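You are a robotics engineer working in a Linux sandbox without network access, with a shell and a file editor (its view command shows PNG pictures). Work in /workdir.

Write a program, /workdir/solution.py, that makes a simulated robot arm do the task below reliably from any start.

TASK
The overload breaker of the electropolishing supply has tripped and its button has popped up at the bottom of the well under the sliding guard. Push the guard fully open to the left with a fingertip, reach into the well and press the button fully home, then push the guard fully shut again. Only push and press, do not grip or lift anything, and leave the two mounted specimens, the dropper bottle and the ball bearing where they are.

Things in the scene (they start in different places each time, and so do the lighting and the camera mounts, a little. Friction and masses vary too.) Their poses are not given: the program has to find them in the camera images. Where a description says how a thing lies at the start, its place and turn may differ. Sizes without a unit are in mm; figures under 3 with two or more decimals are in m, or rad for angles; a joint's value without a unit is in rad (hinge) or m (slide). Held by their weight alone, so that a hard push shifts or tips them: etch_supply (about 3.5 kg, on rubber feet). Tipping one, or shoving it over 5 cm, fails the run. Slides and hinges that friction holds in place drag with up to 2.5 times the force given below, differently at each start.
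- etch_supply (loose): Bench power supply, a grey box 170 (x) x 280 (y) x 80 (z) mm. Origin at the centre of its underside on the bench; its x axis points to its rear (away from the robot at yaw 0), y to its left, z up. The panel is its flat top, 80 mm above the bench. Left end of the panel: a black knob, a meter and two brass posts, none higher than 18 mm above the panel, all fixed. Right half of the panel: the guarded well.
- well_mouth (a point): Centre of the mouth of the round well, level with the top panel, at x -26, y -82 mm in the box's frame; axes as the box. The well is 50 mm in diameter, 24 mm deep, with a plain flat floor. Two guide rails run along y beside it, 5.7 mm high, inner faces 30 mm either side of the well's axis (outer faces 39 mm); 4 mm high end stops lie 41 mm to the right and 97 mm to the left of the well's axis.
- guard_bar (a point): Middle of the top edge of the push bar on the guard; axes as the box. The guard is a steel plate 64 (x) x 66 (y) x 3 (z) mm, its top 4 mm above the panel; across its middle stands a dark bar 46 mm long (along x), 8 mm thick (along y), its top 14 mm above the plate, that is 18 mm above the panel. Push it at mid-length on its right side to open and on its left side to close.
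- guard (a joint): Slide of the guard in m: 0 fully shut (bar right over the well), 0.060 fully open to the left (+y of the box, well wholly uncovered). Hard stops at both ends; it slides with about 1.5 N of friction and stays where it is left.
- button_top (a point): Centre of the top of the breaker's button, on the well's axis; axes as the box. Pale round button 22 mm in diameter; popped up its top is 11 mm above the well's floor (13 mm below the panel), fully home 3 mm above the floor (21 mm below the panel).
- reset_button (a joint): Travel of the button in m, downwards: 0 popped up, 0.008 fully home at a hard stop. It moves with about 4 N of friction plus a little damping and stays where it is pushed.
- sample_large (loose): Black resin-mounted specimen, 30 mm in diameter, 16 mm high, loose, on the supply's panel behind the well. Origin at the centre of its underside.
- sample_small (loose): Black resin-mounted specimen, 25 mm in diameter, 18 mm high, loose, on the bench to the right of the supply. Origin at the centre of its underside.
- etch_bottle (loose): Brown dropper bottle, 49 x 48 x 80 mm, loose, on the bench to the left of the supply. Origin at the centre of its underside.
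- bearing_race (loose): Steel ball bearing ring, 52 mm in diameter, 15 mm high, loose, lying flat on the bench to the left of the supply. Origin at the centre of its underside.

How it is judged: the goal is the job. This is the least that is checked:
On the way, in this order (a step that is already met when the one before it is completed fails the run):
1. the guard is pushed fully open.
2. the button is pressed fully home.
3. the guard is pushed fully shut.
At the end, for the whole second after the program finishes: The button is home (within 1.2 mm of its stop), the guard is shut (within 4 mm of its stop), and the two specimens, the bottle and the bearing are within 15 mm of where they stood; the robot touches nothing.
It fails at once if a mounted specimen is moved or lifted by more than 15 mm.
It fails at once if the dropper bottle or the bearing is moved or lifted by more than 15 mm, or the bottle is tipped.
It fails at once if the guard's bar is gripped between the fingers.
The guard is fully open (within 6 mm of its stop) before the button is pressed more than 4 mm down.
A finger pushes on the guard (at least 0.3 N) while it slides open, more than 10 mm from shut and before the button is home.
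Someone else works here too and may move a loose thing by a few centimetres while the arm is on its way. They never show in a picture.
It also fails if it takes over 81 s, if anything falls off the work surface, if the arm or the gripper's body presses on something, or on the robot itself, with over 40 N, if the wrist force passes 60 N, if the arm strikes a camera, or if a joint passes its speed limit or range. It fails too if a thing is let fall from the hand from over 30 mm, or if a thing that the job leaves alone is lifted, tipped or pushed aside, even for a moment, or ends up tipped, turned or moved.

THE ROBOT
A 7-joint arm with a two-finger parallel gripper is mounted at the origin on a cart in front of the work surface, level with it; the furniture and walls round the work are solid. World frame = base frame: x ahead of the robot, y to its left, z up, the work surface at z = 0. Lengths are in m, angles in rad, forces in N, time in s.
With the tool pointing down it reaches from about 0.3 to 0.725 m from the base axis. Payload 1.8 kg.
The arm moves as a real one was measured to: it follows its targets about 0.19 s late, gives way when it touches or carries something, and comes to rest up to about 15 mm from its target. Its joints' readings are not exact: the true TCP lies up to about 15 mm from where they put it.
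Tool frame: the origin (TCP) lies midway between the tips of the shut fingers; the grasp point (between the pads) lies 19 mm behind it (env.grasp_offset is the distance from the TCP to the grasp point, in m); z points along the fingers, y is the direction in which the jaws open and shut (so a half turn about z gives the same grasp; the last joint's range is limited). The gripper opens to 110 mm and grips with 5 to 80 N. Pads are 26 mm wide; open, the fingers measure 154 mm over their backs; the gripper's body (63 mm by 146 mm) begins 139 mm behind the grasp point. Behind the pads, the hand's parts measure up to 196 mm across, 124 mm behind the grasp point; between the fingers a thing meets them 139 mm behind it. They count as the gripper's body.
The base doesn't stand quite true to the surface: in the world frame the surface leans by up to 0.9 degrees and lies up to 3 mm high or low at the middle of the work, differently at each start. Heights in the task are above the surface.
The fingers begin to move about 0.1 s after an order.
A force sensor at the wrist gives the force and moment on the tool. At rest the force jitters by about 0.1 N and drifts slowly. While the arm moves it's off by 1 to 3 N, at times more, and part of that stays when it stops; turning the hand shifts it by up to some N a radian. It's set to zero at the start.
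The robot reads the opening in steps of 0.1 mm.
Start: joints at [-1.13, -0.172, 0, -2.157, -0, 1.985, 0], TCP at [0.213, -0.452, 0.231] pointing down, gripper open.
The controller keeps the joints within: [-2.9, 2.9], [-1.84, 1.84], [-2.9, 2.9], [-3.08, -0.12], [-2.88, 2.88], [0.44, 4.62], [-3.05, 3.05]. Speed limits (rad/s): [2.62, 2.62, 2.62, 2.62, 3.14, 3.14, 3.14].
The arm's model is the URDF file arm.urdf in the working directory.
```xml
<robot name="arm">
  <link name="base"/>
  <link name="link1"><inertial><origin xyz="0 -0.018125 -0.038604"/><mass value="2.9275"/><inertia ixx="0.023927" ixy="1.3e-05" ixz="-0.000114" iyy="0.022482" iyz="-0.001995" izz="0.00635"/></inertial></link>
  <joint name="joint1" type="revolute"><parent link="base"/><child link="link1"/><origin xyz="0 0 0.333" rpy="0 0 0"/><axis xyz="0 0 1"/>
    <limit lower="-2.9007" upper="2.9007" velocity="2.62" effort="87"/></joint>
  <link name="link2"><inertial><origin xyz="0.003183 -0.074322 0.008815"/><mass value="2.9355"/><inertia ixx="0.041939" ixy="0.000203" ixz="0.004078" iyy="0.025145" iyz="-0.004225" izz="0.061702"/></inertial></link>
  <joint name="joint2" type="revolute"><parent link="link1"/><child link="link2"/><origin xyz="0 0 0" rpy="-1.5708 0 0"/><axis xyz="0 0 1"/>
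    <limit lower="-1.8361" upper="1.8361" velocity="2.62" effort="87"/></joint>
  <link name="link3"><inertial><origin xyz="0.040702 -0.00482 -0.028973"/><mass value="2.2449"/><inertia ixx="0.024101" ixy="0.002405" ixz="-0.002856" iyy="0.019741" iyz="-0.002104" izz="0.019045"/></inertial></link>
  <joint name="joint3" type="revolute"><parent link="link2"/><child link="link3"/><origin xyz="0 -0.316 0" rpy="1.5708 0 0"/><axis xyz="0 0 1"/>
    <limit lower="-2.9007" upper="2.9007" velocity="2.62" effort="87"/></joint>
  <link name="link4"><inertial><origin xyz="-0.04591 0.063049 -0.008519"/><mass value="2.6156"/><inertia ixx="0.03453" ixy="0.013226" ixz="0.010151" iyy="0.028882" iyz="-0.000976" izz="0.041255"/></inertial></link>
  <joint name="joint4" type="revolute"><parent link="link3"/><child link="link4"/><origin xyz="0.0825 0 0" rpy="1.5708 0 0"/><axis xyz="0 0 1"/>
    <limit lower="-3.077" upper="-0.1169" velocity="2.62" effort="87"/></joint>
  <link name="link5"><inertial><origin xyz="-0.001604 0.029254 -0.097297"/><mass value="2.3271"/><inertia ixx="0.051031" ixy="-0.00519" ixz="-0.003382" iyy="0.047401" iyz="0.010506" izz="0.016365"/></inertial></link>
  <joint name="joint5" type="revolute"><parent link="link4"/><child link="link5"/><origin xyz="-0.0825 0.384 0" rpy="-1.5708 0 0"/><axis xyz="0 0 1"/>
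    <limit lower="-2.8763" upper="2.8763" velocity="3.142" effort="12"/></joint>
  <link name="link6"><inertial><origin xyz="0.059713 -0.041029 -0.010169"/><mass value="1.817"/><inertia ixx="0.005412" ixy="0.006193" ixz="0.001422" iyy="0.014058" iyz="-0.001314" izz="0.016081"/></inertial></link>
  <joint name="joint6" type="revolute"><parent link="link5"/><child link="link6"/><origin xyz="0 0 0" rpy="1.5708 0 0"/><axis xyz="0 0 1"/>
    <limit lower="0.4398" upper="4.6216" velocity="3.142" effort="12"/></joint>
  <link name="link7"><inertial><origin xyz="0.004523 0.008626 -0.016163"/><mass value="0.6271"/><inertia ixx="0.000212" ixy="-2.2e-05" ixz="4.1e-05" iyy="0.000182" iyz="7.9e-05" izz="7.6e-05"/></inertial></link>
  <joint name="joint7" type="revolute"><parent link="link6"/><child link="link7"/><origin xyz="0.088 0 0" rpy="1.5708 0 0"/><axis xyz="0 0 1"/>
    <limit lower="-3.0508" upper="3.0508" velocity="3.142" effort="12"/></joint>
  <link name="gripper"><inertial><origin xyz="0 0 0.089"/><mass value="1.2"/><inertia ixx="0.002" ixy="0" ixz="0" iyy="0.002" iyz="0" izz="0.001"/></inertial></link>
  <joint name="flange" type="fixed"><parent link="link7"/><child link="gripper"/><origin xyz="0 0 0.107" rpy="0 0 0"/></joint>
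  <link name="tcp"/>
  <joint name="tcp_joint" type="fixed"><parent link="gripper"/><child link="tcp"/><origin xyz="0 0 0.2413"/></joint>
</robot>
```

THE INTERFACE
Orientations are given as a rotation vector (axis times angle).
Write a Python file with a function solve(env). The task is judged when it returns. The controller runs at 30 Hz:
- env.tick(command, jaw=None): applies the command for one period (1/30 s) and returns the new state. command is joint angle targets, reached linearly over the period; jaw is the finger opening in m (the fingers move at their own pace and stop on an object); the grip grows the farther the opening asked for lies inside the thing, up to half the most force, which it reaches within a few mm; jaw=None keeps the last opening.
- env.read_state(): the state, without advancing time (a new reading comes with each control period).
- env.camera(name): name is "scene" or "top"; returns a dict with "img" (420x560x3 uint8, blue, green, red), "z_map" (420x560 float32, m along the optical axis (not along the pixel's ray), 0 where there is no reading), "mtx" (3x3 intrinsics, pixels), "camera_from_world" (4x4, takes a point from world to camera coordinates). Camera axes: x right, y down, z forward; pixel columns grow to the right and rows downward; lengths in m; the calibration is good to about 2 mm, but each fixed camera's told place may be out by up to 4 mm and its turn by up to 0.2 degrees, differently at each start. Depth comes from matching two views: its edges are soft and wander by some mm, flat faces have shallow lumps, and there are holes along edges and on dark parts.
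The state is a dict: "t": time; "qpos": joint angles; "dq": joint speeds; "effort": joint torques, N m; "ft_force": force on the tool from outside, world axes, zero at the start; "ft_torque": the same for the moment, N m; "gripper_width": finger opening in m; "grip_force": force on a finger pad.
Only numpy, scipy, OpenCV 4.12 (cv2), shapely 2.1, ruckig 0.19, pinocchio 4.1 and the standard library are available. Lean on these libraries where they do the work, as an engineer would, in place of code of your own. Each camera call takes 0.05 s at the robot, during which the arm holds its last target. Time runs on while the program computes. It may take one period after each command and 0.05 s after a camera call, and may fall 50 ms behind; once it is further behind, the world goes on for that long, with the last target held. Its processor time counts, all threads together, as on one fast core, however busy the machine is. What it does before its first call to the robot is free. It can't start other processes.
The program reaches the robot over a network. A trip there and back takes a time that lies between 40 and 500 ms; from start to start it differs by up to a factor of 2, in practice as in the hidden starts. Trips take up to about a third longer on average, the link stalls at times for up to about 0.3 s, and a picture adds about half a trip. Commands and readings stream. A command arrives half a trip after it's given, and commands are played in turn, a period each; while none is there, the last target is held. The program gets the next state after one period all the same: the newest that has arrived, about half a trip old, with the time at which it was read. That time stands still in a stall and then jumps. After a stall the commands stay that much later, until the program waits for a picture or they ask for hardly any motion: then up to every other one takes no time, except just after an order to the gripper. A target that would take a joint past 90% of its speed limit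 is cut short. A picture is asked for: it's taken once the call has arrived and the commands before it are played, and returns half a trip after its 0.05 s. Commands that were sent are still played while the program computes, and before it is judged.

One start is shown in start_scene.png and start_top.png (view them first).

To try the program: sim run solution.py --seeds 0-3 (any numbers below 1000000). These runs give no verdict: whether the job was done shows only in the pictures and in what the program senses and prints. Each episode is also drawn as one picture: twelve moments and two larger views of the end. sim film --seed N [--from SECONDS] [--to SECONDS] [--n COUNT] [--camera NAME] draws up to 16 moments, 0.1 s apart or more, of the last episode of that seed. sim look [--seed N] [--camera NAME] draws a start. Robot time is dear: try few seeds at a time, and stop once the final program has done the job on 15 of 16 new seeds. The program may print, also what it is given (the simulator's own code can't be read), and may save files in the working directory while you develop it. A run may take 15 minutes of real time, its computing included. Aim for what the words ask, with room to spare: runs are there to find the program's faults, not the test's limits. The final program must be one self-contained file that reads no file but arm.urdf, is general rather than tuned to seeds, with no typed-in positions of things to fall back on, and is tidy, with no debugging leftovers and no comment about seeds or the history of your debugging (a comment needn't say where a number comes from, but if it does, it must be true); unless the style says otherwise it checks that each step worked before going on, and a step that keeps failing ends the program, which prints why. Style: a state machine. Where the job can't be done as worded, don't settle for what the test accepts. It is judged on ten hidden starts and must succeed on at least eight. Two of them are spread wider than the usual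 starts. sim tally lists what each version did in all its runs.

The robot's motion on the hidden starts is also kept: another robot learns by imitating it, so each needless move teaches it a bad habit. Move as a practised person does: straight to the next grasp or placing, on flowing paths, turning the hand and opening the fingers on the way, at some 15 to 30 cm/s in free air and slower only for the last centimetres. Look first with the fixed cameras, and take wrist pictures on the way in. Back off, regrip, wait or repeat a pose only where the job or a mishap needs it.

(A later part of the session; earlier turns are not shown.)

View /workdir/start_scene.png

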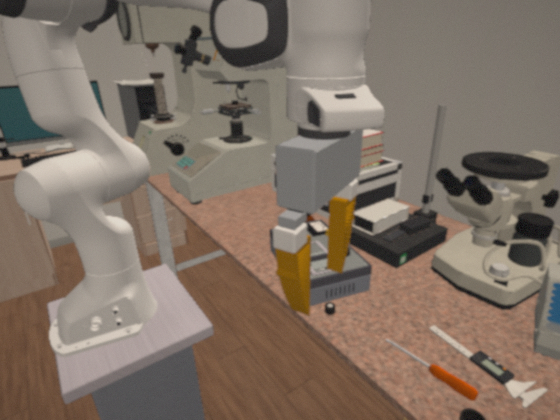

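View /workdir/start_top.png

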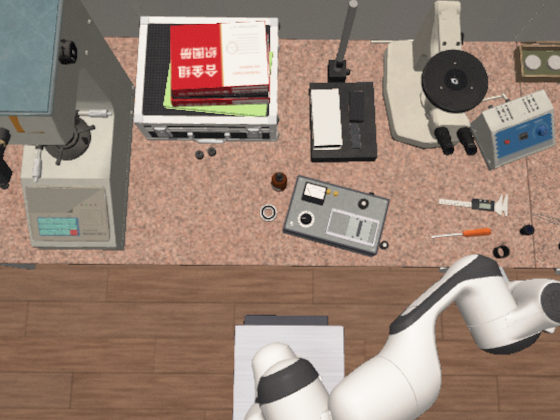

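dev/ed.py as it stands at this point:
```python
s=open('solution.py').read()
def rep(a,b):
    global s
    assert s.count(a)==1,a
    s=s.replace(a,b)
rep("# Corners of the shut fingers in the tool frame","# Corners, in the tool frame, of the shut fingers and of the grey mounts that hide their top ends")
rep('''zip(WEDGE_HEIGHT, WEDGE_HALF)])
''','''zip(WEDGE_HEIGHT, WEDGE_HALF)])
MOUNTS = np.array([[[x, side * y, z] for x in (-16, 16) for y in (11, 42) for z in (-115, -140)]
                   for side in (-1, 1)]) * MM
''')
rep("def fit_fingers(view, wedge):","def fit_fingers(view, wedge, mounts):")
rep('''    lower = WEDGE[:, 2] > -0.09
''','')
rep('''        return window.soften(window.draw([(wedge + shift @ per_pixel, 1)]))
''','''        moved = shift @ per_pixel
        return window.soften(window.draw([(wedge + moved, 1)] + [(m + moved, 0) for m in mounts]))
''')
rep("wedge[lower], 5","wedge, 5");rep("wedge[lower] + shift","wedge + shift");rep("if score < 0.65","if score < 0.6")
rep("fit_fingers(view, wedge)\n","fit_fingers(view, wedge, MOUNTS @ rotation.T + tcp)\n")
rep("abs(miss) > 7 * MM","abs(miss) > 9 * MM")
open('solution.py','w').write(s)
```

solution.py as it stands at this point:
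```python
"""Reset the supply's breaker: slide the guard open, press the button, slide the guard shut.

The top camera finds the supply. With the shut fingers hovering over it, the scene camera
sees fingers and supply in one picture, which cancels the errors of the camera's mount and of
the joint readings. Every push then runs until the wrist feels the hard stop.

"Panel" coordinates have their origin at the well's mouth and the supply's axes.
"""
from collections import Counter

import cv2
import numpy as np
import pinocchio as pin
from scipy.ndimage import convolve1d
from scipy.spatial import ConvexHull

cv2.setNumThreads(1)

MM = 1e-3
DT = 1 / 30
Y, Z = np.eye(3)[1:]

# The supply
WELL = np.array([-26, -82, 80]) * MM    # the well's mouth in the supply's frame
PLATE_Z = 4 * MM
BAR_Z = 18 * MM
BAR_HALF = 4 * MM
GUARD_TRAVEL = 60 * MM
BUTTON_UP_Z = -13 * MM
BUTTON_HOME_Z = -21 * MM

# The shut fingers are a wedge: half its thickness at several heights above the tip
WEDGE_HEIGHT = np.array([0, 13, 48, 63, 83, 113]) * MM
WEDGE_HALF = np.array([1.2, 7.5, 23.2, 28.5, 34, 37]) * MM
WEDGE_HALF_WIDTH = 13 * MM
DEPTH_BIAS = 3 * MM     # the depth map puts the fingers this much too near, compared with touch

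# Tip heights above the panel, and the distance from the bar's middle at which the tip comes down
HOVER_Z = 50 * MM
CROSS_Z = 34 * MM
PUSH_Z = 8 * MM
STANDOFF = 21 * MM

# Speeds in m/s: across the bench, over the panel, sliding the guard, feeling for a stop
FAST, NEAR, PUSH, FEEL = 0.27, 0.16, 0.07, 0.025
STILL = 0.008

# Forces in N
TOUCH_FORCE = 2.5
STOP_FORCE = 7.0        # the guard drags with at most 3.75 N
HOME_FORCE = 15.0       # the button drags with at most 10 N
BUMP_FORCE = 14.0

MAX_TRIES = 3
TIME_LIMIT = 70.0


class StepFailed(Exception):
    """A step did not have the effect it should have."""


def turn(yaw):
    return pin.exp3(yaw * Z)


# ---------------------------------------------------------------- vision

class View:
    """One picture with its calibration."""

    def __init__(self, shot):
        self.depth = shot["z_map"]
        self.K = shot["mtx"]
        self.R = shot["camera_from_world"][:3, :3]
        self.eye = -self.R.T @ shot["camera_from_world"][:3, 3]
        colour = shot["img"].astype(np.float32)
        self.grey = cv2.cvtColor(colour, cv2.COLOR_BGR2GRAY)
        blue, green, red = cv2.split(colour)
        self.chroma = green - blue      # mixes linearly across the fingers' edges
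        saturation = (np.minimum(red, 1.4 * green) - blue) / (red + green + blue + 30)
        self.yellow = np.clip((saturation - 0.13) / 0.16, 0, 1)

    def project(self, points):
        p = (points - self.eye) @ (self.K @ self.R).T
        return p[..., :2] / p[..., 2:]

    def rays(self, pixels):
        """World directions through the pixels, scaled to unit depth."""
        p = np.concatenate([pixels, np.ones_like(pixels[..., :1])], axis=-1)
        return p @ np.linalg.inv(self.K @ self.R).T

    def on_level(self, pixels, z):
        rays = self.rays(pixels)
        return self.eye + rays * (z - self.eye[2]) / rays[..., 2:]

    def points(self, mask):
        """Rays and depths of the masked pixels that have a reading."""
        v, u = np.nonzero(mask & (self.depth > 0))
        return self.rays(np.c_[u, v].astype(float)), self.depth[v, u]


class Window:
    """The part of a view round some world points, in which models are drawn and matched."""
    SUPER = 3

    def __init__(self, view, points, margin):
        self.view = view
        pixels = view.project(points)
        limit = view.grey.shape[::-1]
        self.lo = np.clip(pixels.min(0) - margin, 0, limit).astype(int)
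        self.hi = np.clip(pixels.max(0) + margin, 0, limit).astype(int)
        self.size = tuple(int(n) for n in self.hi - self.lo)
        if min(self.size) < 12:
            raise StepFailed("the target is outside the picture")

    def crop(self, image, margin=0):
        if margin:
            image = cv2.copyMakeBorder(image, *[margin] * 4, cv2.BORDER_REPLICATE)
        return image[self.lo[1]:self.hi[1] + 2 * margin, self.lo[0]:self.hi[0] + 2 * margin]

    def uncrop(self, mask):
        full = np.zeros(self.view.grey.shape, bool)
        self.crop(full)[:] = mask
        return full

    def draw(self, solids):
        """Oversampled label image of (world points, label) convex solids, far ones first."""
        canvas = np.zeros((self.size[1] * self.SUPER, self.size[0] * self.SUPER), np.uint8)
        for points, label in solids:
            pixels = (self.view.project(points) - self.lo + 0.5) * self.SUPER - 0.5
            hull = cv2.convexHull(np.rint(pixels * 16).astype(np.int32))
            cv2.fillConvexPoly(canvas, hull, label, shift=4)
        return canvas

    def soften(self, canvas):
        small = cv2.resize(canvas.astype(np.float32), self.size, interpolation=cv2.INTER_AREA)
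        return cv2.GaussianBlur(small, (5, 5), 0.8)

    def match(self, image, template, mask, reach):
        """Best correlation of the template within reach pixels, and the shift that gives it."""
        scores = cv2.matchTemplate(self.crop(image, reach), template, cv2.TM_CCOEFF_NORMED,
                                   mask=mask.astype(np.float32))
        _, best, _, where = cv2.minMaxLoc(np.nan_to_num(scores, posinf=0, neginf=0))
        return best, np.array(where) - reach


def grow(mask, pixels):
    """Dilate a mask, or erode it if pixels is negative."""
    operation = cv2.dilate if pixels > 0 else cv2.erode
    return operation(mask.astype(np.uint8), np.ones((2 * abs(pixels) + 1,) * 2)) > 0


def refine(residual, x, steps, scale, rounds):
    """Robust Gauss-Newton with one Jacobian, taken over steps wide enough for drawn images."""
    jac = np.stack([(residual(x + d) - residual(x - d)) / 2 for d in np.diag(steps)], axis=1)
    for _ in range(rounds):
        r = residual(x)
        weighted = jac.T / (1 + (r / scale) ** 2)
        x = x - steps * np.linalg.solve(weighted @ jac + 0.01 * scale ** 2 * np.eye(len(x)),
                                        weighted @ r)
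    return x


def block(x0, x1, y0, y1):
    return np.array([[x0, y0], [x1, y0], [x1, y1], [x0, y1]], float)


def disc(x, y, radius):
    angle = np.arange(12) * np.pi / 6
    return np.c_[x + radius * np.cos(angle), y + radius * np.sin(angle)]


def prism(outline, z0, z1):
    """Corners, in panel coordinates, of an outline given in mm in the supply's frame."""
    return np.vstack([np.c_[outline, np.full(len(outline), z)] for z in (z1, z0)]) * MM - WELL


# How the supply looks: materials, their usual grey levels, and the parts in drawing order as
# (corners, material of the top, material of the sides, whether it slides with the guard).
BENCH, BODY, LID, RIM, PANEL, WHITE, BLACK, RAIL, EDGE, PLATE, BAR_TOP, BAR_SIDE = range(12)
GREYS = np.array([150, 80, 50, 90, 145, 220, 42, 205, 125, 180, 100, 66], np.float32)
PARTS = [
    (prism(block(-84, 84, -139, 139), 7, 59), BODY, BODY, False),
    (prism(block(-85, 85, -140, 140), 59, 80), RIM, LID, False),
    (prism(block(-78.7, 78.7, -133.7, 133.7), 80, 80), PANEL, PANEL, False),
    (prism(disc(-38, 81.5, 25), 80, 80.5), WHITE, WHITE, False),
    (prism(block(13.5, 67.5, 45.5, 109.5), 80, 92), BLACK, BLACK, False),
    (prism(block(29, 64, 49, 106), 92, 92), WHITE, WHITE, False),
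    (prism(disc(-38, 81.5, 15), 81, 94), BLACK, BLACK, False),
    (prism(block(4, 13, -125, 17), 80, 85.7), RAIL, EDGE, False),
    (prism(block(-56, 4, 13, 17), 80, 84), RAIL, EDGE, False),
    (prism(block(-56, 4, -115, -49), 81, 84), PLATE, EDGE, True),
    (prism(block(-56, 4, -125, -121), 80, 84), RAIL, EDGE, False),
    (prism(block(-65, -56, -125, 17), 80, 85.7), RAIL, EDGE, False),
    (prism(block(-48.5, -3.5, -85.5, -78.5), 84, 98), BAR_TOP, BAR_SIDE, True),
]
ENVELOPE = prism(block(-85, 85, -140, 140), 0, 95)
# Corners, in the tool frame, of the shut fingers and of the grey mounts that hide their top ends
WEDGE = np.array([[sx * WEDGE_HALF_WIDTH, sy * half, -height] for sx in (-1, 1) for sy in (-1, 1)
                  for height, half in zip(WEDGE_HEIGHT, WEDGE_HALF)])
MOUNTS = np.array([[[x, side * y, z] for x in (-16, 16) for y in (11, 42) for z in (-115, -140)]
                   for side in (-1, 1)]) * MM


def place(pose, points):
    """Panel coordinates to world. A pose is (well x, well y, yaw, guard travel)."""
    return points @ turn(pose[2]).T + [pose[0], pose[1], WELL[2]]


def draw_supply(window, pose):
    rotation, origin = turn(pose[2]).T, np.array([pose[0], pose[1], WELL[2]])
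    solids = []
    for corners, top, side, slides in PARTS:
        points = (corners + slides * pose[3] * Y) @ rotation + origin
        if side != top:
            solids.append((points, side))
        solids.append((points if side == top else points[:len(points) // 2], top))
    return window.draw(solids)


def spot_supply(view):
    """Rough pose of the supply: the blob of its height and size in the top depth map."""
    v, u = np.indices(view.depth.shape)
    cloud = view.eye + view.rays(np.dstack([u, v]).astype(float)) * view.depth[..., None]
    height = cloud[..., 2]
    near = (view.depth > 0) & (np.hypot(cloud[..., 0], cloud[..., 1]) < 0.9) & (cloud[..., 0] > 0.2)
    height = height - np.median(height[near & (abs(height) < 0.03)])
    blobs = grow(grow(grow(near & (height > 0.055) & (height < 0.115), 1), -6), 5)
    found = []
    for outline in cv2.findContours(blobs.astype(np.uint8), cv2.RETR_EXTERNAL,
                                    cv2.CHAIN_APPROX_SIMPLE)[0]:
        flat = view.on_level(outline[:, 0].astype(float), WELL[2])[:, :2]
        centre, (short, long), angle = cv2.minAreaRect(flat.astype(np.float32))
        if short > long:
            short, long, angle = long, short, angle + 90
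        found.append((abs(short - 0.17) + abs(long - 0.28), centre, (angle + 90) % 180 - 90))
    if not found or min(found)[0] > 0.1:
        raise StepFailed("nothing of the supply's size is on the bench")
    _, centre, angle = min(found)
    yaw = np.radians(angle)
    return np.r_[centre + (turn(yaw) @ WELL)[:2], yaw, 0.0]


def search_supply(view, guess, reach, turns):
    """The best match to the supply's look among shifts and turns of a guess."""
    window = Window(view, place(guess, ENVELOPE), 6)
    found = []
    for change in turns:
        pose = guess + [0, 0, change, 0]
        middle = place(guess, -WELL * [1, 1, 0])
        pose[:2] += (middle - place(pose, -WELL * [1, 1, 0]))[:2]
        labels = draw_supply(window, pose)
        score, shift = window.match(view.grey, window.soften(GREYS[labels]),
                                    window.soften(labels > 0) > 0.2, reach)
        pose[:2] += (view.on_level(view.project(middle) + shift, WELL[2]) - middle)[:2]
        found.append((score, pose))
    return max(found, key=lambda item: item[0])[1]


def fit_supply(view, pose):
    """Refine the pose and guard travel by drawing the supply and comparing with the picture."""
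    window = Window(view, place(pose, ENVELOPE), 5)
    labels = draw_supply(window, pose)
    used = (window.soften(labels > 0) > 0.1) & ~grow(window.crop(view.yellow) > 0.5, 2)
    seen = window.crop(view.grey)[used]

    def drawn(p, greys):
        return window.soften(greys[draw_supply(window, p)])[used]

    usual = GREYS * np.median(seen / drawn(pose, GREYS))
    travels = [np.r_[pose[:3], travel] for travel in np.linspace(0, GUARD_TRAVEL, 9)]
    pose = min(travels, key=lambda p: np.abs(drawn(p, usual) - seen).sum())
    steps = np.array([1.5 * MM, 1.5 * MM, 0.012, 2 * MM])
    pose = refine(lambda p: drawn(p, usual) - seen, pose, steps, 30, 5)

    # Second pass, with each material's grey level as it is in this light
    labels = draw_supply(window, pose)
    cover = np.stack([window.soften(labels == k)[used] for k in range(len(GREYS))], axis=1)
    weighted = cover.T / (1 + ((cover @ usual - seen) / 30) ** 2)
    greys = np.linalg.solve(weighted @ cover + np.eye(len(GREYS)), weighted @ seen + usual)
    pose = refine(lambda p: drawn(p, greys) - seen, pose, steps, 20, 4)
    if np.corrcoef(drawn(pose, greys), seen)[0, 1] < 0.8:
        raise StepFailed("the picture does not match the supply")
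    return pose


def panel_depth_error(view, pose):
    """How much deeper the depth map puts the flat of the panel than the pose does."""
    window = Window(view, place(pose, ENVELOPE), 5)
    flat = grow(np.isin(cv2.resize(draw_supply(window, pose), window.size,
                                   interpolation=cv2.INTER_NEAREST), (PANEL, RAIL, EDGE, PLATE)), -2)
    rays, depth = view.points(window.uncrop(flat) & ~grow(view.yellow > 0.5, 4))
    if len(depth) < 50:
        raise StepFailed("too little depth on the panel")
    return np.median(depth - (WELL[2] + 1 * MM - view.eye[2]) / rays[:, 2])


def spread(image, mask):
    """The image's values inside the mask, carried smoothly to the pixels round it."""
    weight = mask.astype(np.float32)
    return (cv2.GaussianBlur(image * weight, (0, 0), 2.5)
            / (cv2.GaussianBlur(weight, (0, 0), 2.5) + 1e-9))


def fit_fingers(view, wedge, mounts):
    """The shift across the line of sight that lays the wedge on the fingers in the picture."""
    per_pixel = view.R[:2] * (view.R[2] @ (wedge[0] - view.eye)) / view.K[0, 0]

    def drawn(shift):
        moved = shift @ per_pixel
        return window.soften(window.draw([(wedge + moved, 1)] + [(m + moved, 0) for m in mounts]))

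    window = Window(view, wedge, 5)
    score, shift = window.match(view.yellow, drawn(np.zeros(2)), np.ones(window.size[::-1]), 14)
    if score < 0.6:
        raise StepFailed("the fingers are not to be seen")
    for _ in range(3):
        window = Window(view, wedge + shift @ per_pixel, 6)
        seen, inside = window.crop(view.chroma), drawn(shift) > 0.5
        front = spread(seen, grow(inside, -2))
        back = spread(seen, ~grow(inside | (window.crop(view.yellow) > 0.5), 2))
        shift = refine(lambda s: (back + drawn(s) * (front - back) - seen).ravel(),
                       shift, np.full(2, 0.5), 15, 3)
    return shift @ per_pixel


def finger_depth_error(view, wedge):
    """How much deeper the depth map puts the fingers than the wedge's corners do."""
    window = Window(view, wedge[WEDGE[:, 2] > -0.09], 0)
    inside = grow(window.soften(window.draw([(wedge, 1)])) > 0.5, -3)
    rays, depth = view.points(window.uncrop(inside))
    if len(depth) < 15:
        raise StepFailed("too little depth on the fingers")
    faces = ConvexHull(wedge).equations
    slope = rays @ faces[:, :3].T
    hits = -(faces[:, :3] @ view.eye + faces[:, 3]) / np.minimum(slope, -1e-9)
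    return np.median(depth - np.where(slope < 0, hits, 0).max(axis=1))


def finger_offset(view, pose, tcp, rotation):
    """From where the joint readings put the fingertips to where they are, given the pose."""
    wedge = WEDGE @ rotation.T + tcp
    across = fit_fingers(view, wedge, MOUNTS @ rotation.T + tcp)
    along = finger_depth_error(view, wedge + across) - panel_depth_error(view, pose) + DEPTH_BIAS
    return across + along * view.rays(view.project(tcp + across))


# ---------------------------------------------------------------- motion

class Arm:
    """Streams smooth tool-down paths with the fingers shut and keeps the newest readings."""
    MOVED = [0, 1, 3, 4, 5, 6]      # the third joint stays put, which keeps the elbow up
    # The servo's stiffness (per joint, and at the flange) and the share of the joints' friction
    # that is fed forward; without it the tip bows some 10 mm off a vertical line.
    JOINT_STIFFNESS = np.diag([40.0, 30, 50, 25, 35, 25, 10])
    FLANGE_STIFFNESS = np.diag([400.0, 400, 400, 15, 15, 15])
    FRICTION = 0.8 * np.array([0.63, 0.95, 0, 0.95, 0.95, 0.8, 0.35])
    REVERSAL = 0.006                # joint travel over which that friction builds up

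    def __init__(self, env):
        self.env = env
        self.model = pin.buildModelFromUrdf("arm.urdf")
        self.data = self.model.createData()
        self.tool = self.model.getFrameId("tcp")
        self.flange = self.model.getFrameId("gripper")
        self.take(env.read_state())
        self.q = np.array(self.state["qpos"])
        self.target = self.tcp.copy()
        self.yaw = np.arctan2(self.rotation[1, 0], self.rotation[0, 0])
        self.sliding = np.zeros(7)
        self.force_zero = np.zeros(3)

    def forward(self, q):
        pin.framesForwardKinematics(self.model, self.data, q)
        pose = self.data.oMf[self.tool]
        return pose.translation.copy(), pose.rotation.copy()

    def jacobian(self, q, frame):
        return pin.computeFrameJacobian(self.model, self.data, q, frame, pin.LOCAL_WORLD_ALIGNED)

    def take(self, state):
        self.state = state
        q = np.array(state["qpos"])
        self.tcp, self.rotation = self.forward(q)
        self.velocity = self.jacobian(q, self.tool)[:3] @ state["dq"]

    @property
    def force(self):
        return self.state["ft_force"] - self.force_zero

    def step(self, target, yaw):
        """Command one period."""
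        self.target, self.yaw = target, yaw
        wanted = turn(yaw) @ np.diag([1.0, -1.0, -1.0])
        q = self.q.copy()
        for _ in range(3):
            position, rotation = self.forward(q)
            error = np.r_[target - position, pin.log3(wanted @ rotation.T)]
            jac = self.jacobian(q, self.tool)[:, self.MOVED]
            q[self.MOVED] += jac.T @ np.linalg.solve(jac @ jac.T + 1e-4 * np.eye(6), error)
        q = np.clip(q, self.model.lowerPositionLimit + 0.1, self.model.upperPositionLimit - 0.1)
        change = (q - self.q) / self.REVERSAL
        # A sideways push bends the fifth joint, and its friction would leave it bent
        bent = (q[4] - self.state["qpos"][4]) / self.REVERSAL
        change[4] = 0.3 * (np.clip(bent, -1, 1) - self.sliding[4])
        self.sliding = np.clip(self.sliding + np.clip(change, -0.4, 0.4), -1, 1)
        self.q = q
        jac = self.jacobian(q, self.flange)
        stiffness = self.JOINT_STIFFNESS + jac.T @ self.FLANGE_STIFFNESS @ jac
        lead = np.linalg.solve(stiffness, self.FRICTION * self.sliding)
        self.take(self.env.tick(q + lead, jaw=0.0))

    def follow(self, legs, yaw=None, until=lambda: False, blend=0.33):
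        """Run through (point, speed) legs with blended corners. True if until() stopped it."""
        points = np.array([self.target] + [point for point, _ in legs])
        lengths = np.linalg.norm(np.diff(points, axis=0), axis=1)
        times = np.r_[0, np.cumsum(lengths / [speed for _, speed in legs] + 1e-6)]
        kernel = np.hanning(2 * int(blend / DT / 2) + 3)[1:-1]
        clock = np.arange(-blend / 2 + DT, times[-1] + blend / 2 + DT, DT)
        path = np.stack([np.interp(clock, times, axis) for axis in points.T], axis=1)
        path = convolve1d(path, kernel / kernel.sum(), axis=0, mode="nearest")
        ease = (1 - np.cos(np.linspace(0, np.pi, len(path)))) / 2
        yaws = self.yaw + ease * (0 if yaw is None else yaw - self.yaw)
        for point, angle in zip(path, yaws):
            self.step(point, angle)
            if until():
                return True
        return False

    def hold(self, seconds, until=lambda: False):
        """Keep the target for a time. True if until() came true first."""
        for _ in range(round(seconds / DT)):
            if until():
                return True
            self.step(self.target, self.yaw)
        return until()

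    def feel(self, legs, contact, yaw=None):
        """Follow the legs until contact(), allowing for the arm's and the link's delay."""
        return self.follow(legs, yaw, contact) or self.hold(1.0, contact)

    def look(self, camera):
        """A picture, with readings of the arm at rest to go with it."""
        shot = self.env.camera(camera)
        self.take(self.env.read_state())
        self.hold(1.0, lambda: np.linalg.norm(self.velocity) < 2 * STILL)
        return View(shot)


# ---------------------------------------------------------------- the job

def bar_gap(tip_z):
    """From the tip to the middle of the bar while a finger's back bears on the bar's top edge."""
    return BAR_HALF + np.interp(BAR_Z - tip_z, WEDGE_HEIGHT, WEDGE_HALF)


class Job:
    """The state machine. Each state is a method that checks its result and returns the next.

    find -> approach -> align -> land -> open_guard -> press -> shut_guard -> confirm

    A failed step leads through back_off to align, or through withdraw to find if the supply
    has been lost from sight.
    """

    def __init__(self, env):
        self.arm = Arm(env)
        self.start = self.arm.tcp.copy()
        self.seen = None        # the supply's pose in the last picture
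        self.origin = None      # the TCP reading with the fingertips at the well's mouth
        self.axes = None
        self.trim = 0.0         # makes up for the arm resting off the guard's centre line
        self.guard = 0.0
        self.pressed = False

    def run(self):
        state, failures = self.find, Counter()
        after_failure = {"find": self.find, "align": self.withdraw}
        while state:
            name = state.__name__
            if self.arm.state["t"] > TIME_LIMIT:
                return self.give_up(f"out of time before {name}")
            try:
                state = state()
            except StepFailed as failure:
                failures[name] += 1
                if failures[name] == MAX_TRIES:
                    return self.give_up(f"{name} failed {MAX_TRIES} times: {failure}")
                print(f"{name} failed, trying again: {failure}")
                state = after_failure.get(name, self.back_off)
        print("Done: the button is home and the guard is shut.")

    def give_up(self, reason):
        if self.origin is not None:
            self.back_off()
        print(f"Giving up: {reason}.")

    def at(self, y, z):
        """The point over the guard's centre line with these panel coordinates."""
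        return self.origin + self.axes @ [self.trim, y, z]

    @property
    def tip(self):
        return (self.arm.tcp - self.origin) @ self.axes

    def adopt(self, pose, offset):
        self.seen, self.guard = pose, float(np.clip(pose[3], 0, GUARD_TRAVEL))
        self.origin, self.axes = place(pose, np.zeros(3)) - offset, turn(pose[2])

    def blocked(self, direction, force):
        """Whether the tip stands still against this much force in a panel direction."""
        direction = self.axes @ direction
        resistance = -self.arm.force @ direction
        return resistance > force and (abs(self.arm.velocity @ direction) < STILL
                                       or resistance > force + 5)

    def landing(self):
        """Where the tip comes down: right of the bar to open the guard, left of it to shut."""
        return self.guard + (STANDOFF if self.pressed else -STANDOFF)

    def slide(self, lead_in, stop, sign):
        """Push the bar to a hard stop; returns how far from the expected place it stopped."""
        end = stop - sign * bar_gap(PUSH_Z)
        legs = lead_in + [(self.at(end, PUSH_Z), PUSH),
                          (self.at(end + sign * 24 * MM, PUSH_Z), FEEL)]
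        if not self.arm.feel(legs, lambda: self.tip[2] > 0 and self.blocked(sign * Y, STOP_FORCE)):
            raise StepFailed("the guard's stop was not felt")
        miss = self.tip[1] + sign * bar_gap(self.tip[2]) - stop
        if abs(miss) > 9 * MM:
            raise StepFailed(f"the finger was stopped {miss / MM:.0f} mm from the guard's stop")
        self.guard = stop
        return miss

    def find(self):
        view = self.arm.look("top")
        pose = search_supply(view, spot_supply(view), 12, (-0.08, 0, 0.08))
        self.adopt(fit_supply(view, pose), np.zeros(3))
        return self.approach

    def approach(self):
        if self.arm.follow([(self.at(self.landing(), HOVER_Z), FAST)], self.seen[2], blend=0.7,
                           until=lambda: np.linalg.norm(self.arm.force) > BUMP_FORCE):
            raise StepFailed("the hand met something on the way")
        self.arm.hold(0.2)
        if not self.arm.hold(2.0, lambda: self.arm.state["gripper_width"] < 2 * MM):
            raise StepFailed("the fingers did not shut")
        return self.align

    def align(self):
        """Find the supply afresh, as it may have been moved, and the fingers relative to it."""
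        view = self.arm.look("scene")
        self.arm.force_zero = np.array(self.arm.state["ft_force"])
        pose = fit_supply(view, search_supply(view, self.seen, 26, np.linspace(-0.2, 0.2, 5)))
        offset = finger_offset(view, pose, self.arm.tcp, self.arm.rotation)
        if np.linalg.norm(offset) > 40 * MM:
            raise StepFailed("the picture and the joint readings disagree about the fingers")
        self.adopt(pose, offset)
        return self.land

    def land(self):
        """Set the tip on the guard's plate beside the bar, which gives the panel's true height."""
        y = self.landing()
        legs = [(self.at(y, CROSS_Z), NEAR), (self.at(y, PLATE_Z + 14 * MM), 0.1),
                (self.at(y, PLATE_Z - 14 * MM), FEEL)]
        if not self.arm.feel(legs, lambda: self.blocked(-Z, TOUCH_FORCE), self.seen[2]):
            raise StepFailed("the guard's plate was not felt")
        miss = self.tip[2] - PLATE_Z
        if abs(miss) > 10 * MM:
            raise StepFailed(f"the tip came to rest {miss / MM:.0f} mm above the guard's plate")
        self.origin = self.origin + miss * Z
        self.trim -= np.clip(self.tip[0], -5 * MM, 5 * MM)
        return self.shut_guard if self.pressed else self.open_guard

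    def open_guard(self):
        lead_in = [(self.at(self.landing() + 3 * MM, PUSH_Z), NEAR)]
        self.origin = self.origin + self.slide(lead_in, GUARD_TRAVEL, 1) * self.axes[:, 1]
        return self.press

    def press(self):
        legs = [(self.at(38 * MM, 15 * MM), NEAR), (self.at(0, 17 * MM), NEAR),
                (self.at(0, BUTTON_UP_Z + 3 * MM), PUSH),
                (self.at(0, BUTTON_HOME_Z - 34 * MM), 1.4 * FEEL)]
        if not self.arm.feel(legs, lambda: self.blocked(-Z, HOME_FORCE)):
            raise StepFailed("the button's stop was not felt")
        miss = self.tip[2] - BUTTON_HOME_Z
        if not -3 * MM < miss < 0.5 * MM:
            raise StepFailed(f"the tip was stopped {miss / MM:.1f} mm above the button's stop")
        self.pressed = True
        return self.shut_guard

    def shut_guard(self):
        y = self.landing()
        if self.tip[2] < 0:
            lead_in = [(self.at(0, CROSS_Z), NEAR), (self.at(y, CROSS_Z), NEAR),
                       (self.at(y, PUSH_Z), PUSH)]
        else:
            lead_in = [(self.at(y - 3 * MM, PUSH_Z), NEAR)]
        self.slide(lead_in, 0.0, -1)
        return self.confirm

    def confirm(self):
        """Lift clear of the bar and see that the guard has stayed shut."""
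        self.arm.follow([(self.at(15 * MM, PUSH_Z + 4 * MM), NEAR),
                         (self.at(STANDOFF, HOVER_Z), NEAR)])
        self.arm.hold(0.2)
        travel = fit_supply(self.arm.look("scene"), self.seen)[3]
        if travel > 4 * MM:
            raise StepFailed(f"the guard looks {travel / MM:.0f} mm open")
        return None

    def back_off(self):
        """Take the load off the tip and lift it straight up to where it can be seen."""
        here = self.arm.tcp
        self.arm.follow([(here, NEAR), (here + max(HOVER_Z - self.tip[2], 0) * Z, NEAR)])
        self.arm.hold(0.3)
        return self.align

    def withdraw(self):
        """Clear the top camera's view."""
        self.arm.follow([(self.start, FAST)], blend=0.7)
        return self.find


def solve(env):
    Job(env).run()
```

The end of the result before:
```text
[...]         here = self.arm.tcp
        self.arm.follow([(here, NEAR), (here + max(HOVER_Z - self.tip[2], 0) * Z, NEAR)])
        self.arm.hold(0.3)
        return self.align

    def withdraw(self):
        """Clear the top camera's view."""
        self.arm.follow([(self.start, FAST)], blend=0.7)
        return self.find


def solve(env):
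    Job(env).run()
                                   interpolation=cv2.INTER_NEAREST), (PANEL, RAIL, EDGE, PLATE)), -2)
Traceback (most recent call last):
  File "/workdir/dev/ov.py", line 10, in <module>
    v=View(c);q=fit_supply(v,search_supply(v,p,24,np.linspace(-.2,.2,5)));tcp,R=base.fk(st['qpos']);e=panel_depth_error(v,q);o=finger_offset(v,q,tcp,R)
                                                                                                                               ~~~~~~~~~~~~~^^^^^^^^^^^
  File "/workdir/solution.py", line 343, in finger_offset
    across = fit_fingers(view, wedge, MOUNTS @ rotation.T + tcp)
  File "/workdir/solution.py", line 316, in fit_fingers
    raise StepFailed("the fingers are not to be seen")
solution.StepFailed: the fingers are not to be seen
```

```bash
cd /workdir; cat > dev/ed.py <<'E'
s=open('solution.py').read()
def rep(a,b):
    global s
    assert s.count(a)==1,a
    s=s.replace(a,b)
rep('''    flat = grow(np.isin(cv2.resize(draw_supply(window, pose), window.size,
                                   interpolation=cv2.INTER_NEAREST), (PANEL, RAIL, EDGE, PLATE)), -2)
''','''    labels = cv2.resize(draw_supply(window, pose), window.size, interpolation=cv2.INTER_NEAREST)
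    flat = grow(np.isin(labels, (PANEL, RAIL, EDGE, PLATE)), -2)
''')
rep("norm(offset) > 40","norm(offset) > 55")
rep("sign * 24 * MM","sign * 32 * MM")
rep("    rotation, origin = turn(pose[2]).T, np.array([pose[0], pose[1], WELL[2]])\n","")
rep("(corners + slides * pose[3] * Y) @ rotation + origin","place(pose, corners + slides * pose[3] * Y)")
rep("(self.at(y, PLATE_Z + 14 * MM), 0.1)","(self.at(y, PLATE_Z + 14 * MM), 1.4 * PUSH)")
rep('''        self.adopt(pose, offset)
        return self.land
''','''        print(f"Supply seen {np.linalg.norm((pose - self.seen)[:2]) / MM:.0f} mm from before, "
              f"guard {pose[3] / MM:.0f} mm open.")
        self.adopt(pose, offset)
        return self.land
''')
rep('''        self.guard = stop
''','''        print(f"Guard against its stop, {miss / MM:+.1f} mm from where expected.")
        self.guard = stop
''')
rep('''        self.pressed = True
''','''        print(f"Button against its stop, {-self.tip[2] / MM:.1f} mm below the panel.")
        self.pressed = True
''')
rep('''mm open")
        return None''','''mm open")
        print(f"Guard seen {travel / MM:.1f} mm from shut.")
        return None''')
open('solution.py','w').write(s)
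E
python dev/ed.py; sim run solution.py --seeds 100-107
```

```text
seed 100: ran (14.85 s, 0.05 s of it while the program computed)
  peaks (forces smoothed over 0.04 s; joint_speed as a share of its limit): {'wrist_N': 22.86, 'joint_speed': 0.26}
  printed:
    Supply seen 12 mm from before, guard 15 mm open.
    Guard against its stop, -0.5 mm from where expected.
    Button against its stop, 22.2 mm below the panel.
    Guard against its stop, -0.2 mm from where expected.
    Guard seen 1.4 mm from shut.
    Done: the button is home and the guard is shut.
seed 101: ran (15.39 s, 0.06 s of it while the program computed)
  peaks (forces smoothed over 0.04 s; joint_speed as a share of its limit): {'wrist_N': 27.35, 'joint_speed': 0.24}
  printed:
    Supply seen 4 mm from before, guard 7 mm open.
    Guard against its stop, +3.0 mm from where expected.
    Button against its stop, 22.0 mm below the panel.
    Guard against its stop, -0.2 mm from where expected.
    Guard seen -0.3 mm from shut.
    Done: the button is home and the guard is shut.
seed 102: ran (15.23 s, 0.05 s of it while the program computed)
  peaks (forces smoothed over 0.04 s; joint_speed as a share of its limit): {'wrist_N': 22.61, 'joint_speed': 0.24}
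  printed:
    Supply seen 8 mm from before, guard 12 mm open.
    Guard against its stop, +1.9 mm from where expected.
    Button against its stop, 22.0 mm below the panel.
    Guard against its stop, +0.8 mm from where expected.
    Guard seen -0.0 mm from shut.
    Done: the button is home and the guard is shut.
seed 103: ran (14.94 s)
  peaks (forces smoothed over 0.04 s; joint_speed as a share of its limit): {'wrist_N': 21.13, 'joint_speed': 0.23}
  printed:
    Supply seen 18 mm from before, guard 3 mm open.
    Guard against its stop, +1.8 mm from where expected.
    Button against its stop, 22.0 mm below the panel.
    Guard against its stop, +0.0 mm from where expected.
    Guard seen 0.3 mm from shut.
    Done: the button is home and the guard is shut.
seed 104: ran (14.73 s, 0.14 s of it while the program computed)
  peaks (forces smoothed over 0.04 s; joint_speed as a share of its limit): {'wrist_N': 22.13, 'joint_speed': 0.24}
  printed:
    Supply seen 5 mm from before, guard 9 mm open.
    Guard against its stop, -1.0 mm from where expected.
    Button against its stop, 22.2 mm below the panel.
    Guard against its stop, +0.1 mm from where expected.
    Guard seen 0.6 mm from shut.
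    Done: the button is home and the guard is shut.
seed 105: ran (15.12 s)
  peaks (forces smoothed over 0.04 s; joint_speed as a share of its limit): {'wrist_N': 20.07, 'joint_speed': 0.25}
  printed:
    Supply seen 10 mm from before, guard 12 mm open.
    Guard against its stop, +2.2 mm from where expected.
    Button against its stop, 22.0 mm below the panel.
    Guard against its stop, +0.1 mm from where expected.
    Guard seen 0.9 mm from shut.
    Done: the button is home and the guard is shut.
seed 106: ran (15.27 s, 0.05 s of it while the program computed)
  peaks (forces smoothed over 0.04 s; joint_speed as a share of its limit): {'wrist_N': 22.57, 'joint_speed': 0.19}
  printed:
    Supply seen 2 mm from before, guard 1 mm open.
    Guard against its stop, -0.1 mm from where expected.
    Button against its stop, 22.3 mm below the panel.
    Guard against its stop, +0.0 mm from where expected.
    Guard seen -0.0 mm from shut.
    Done: the button is home and the guard is shut.
seed 107: ran (15.51 s, 0.1 s of it while the program computed)
  peaks (forces smoothed over 0.04 s; joint_speed as a share of its limit): {'wrist_N': 20.86, 'joint_speed': 0.23}
  printed:
    Supply seen 3 mm from before, guard 5 mm open.
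    Guard against its stop, +4.0 mm from where expected.
    Button against its stop, 22.3 mm below the panel.
    Guard against its stop, -0.2 mm from where expected.
    Guard seen 0.2 mm from shut.
    Done: the button is home and the guard is shut.
seed 100 drawn, picture: /workdir/pics/film_30_100.png
seed 101 drawn, picture: /workdir/pics/film_30_101.png
seed 102 drawn, picture: /workdir/pics/film_30_102.png
seed 103 drawn, picture: /workdir/pics/film_30_103.png
seed 104 drawn, picture: /workdir/pics/film_30_104.png
seed 105 drawn, picture: /workdir/pics/film_30_105.png
seed 106 drawn, picture: /workdir/pics/film_30_106.png
seed 107 drawn, picture: /workdir/pics/film_30_107.png
8 run
```

```bash
cd /workdir; sim film --seed 101 --from 3.5 --to 14 --n 16 --camera scene; sim run solution.py --seeds 108-115
```

View /workdir/pics/film_30_103.png

```text
picture: /workdir/pics/part_0_101.png
seed 108: ran (15.02 s, 0.08 s of it while the program computed)
  peaks (forces smoothed over 0.04 s; joint_speed as a share of its limit): {'wrist_N': 21.88, 'joint_speed': 0.26}
  printed:
    Supply seen 5 mm from before, guard 1 mm open.
    Guard against its stop, +3.0 mm from where expected.
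    Button against its stop, 22.1 mm below the panel.
    Guard against its stop, +0.4 mm from where expected.
    Guard seen 0.5 mm from shut.
    Done: the button is home and the guard is shut.
seed 109: ran (16.0 s, 0.13 s of it while the program computed)
  peaks (forces smoothed over 0.04 s; joint_speed as a share of its limit): {'wrist_N': 27.3, 'joint_speed': 0.28}
  printed:
    Supply seen 11 mm from before, guard 9 mm open.
    Guard against its stop, +5.8 mm from where expected.
    Button against its stop, 22.4 mm below the panel.
    Guard against its stop, -0.6 mm from where expected.
    Guard seen 1.7 mm from shut.
    Done: the button is home and the guard is shut.
seed 110: ran (14.18 s, 0.05 s of it while the program computed)
  peaks (forces smoothed over 0.04 s; joint_speed as a share of its limit): {'wrist_N': 23.42, 'joint_speed': 0.22}
  printed:
    Supply seen 6 mm from before, guard 12 mm open.
    Guard against its stop, -0.4 mm from where expected.
    Button against its stop, 22.1 mm below the panel.
    Guard against its stop, -0.1 mm from where expected.
    Guard seen 0.0 mm from shut.
    Done: the button is home and the guard is shut.
seed 111: ran (14.49 s, 0.06 s of it while the program computed)
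  peaks (forces smoothed over 0.04 s; joint_speed as a share of its limit): {'wrist_N': 20.16, 'joint_speed': 0.23}
  printed:
    Supply seen 14 mm from before, guard 13 mm open.
    Guard against its stop, +2.1 mm from where expected.
    Button against its stop, 22.2 mm below the panel.
    Guard against its stop, -0.5 mm from where expected.
    Guard seen 1.1 mm from shut.
    Done: the button is home and the guard is shut.
seed 112: ran (14.49 s)
  peaks (forces smoothed over 0.04 s; joint_speed as a share of its limit): {'wrist_N': 23.74, 'joint_speed': 0.26}
  printed:
    Supply seen 13 mm from before, guard 2 mm open.
    Guard against its stop, -0.1 mm from where expected.
    Button against its stop, 22.4 mm below the panel.
    Guard against its stop, -0.2 mm from where expected.
    Guard seen 0.7 mm from shut.
    Done: the button is home and the guard is shut.
seed 113: ran (13.92 s)
  peaks (forces smoothed over 0.04 s; joint_speed as a share of its limit): {'wrist_N': 21.63, 'joint_speed': 0.22}
  printed:
    Supply seen 5 mm from before, guard 13 mm open.
    Guard against its stop, +0.0 mm from where expected.
    Button against its stop, 22.4 mm below the panel.
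    Guard against its stop, +0.2 mm from where expected.
    Guard seen -0.4 mm from shut.
    Done: the button is home and the guard is shut.
seed 114: ran (15.07 s, 0.11 s of it while the program computed)
  peaks (forces smoothed over 0.04 s; joint_speed as a share of its limit): {'wrist_N': 23.04, 'joint_speed': 0.21}
  printed:
    Supply seen 15 mm from before, guard 7 mm open.
    Guard against its stop, +3.9 mm from where expected.
    Button against its stop, 22.2 mm below the panel.
    Guard against its stop, -0.6 mm from where expected.
    Guard seen 0.5 mm from shut.
    Done: the button is home and the guard is shut.
seed 115: ran (15.01 s)
  peaks (forces smoothed over 0.04 s; joint_speed as a share of its limit): {'wrist_N': 20.13, 'joint_speed': 0.25}
  printed:
    Supply seen 2 mm from before, guard 3 mm open.
    Guard against its stop, +3.5 mm from where expected.
    Button against its stop, 22.2 mm below the panel.
    Guard against its stop, -0.1 mm from where expected.
    Guard seen 0.9 mm from shut.
    Done: the button is home and the guard is shut.
seed 108 drawn, picture: /workdir/pics/film_38_108.png
seed 109 drawn, picture: /workdir/pics/film_38_109.png
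seed 110 drawn, picture: /workdir/pics/film_38_110.png
seed 111 drawn, picture: /workdir/pics/film_38_111.png
seed 112 drawn, picture: /workdir/pics/film_38_112.png
seed 113 drawn, picture: /workdir/pics/film_38_113.png
seed 114 drawn, picture: /workdir/pics/film_38_114.png
seed 115 drawn, picture: /workdir/pics/film_38_115.png
8 run
```

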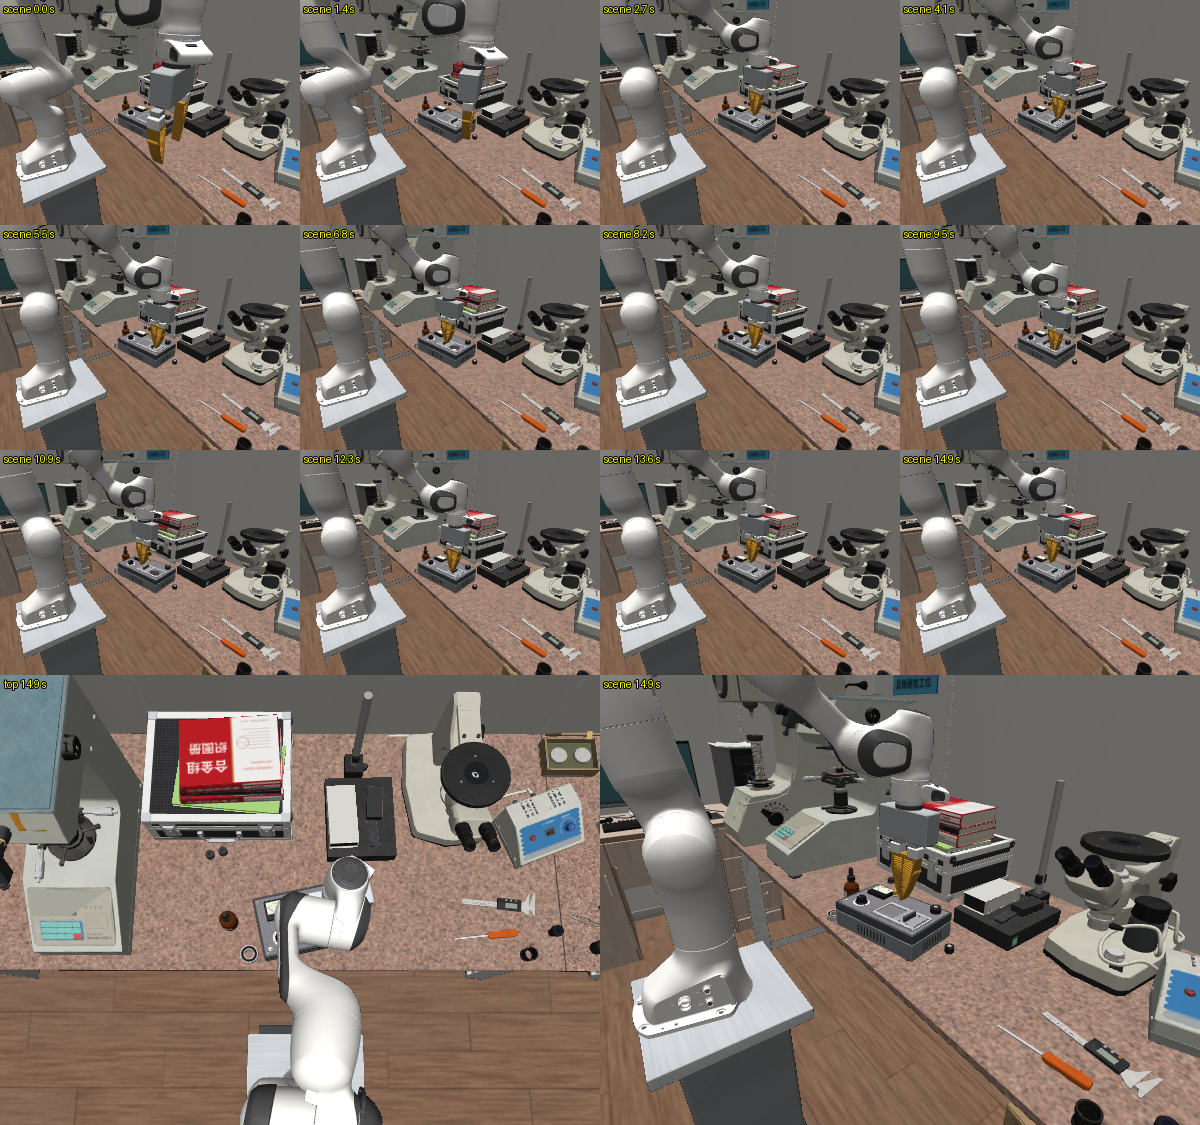

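```bash
cd /workdir; python - <<'E'
import cv2,glob,numpy as np
A=[]
for s in range(100,116):
    im=cv2.imread(glob.glob(f'pics/film_*_{s}.png')[0])
    c=lambda x,y:cv2.resize(im[y+85:y+175,x+100:x+205],None,fx=2.25,fy=2.25,interpolation=cv2.INTER_CUBIC)
    A.append(np.hstack([c(0,0),c(900,450)]))
cv2.imwrite('a.png',np.vstack([np.hstack(A[i:i+4]) for i in range(0,16,4)]))
E
sim tally | tail -8
```

View /workdir/a.png

View /workdir/pics/part_0_101.png

```text
version 1, dev/cap.py: 6 runs, on seeds 0-5; peak wrist force 0 N, highest fall 0 mm, largest shift of a thing to be left alone 0 mm
version 2, dev/cap2.py: 1 runs, on seeds 2; peak wrist force 2 N, highest fall 0 mm, largest shift of a thing to be left alone 0 mm
version 3, dev/logged.py: 2 runs, on seeds 0-1; peak wrist force 20 N, highest fall 0 mm, largest shift of a thing to be left alone 0 mm
version 4, dev/logged.py: 10 runs, on seeds 2-11; peak wrist force 25 N, highest fall 0 mm, largest shift of a thing to be left alone 0 mm
version 5, dev/f1.py: 1 runs, on seeds 12; peak wrist force 19 N, highest fall 0 mm, largest shift of a thing to be left alone 0 mm
version 6, dev/f2.py: 1 runs, on seeds 13; peak wrist force 22 N, highest fall 0 mm, largest shift of a thing to be left alone 0 mm
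version 7, dev/f3.py: 1 runs, on seeds 14; peak wrist force 21 N, highest fall 0 mm, largest shift of a thing to be left alone 0 mm
version 8, solution.py as it stands: 16 runs, on seeds 100-115; peak wrist force 27 N, highest fall 0 mm, largest shift of a thing to be left alone 0 mm
```

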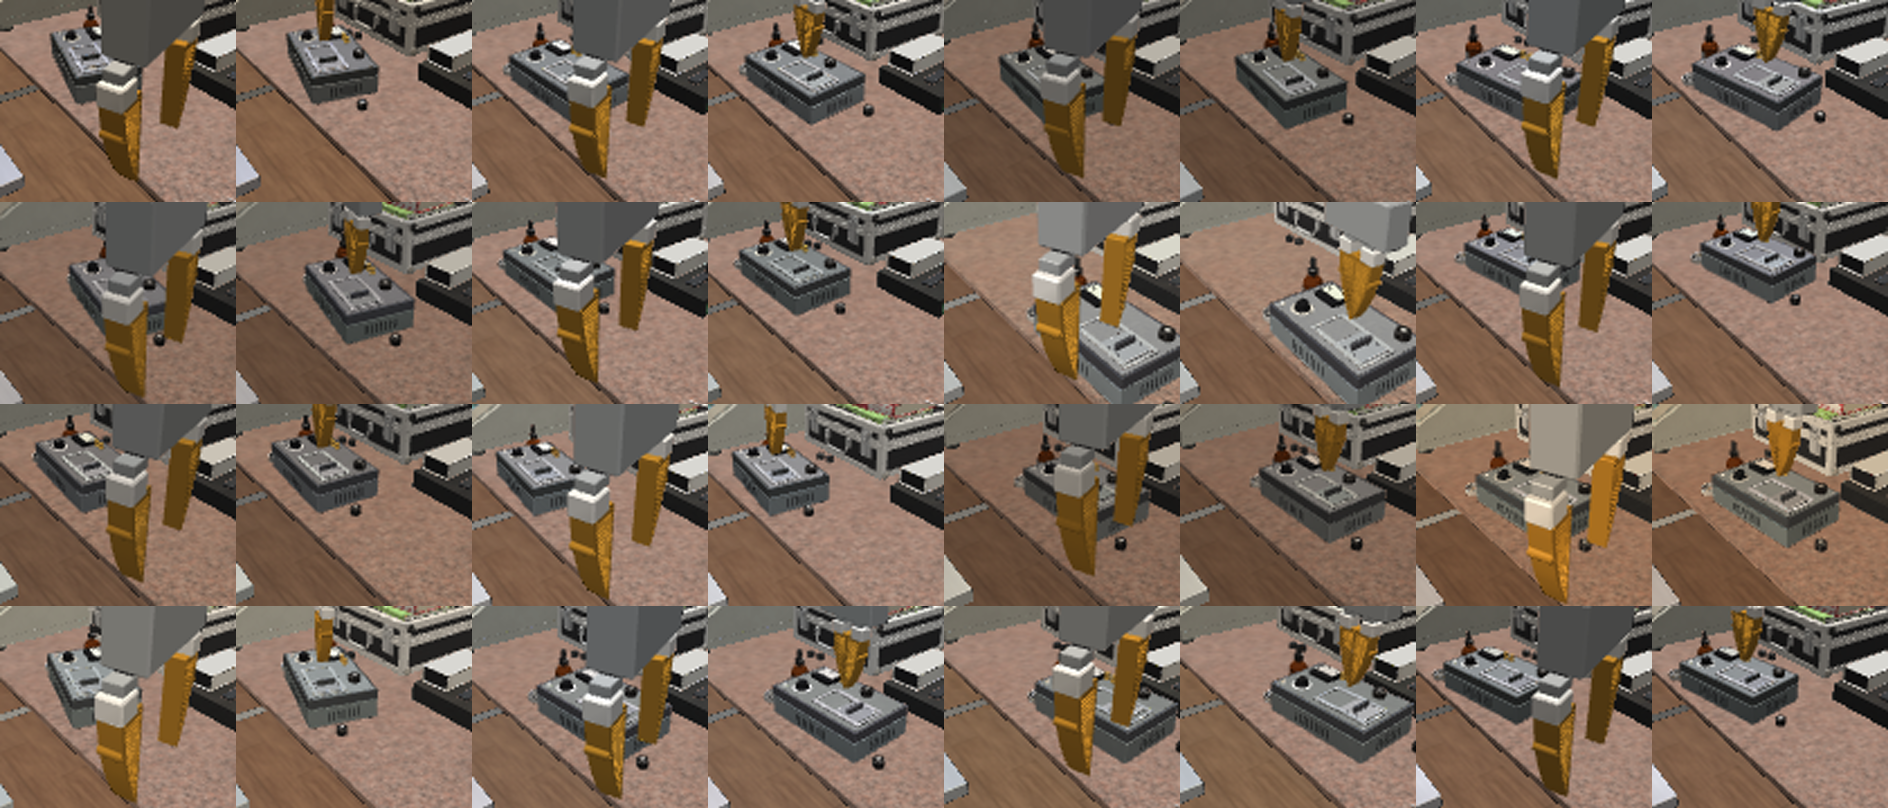

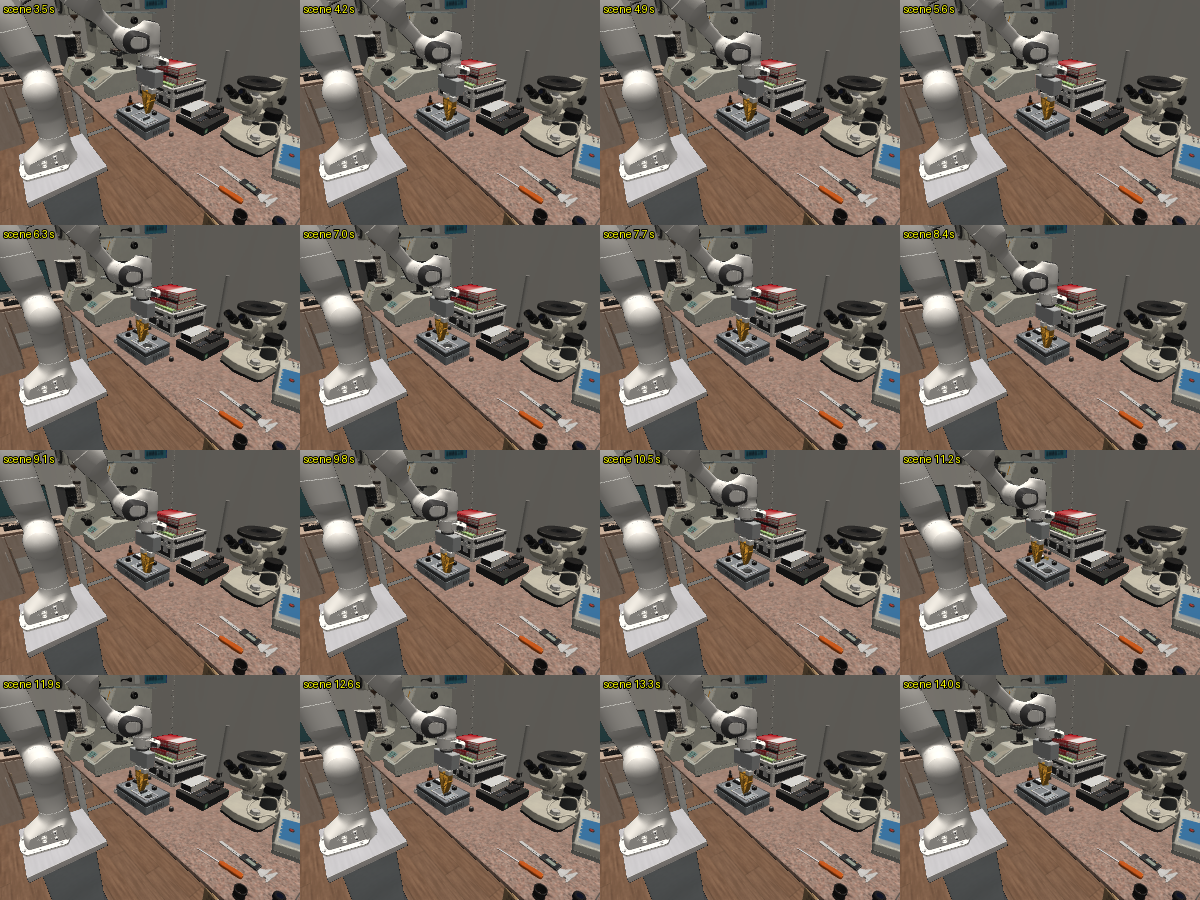

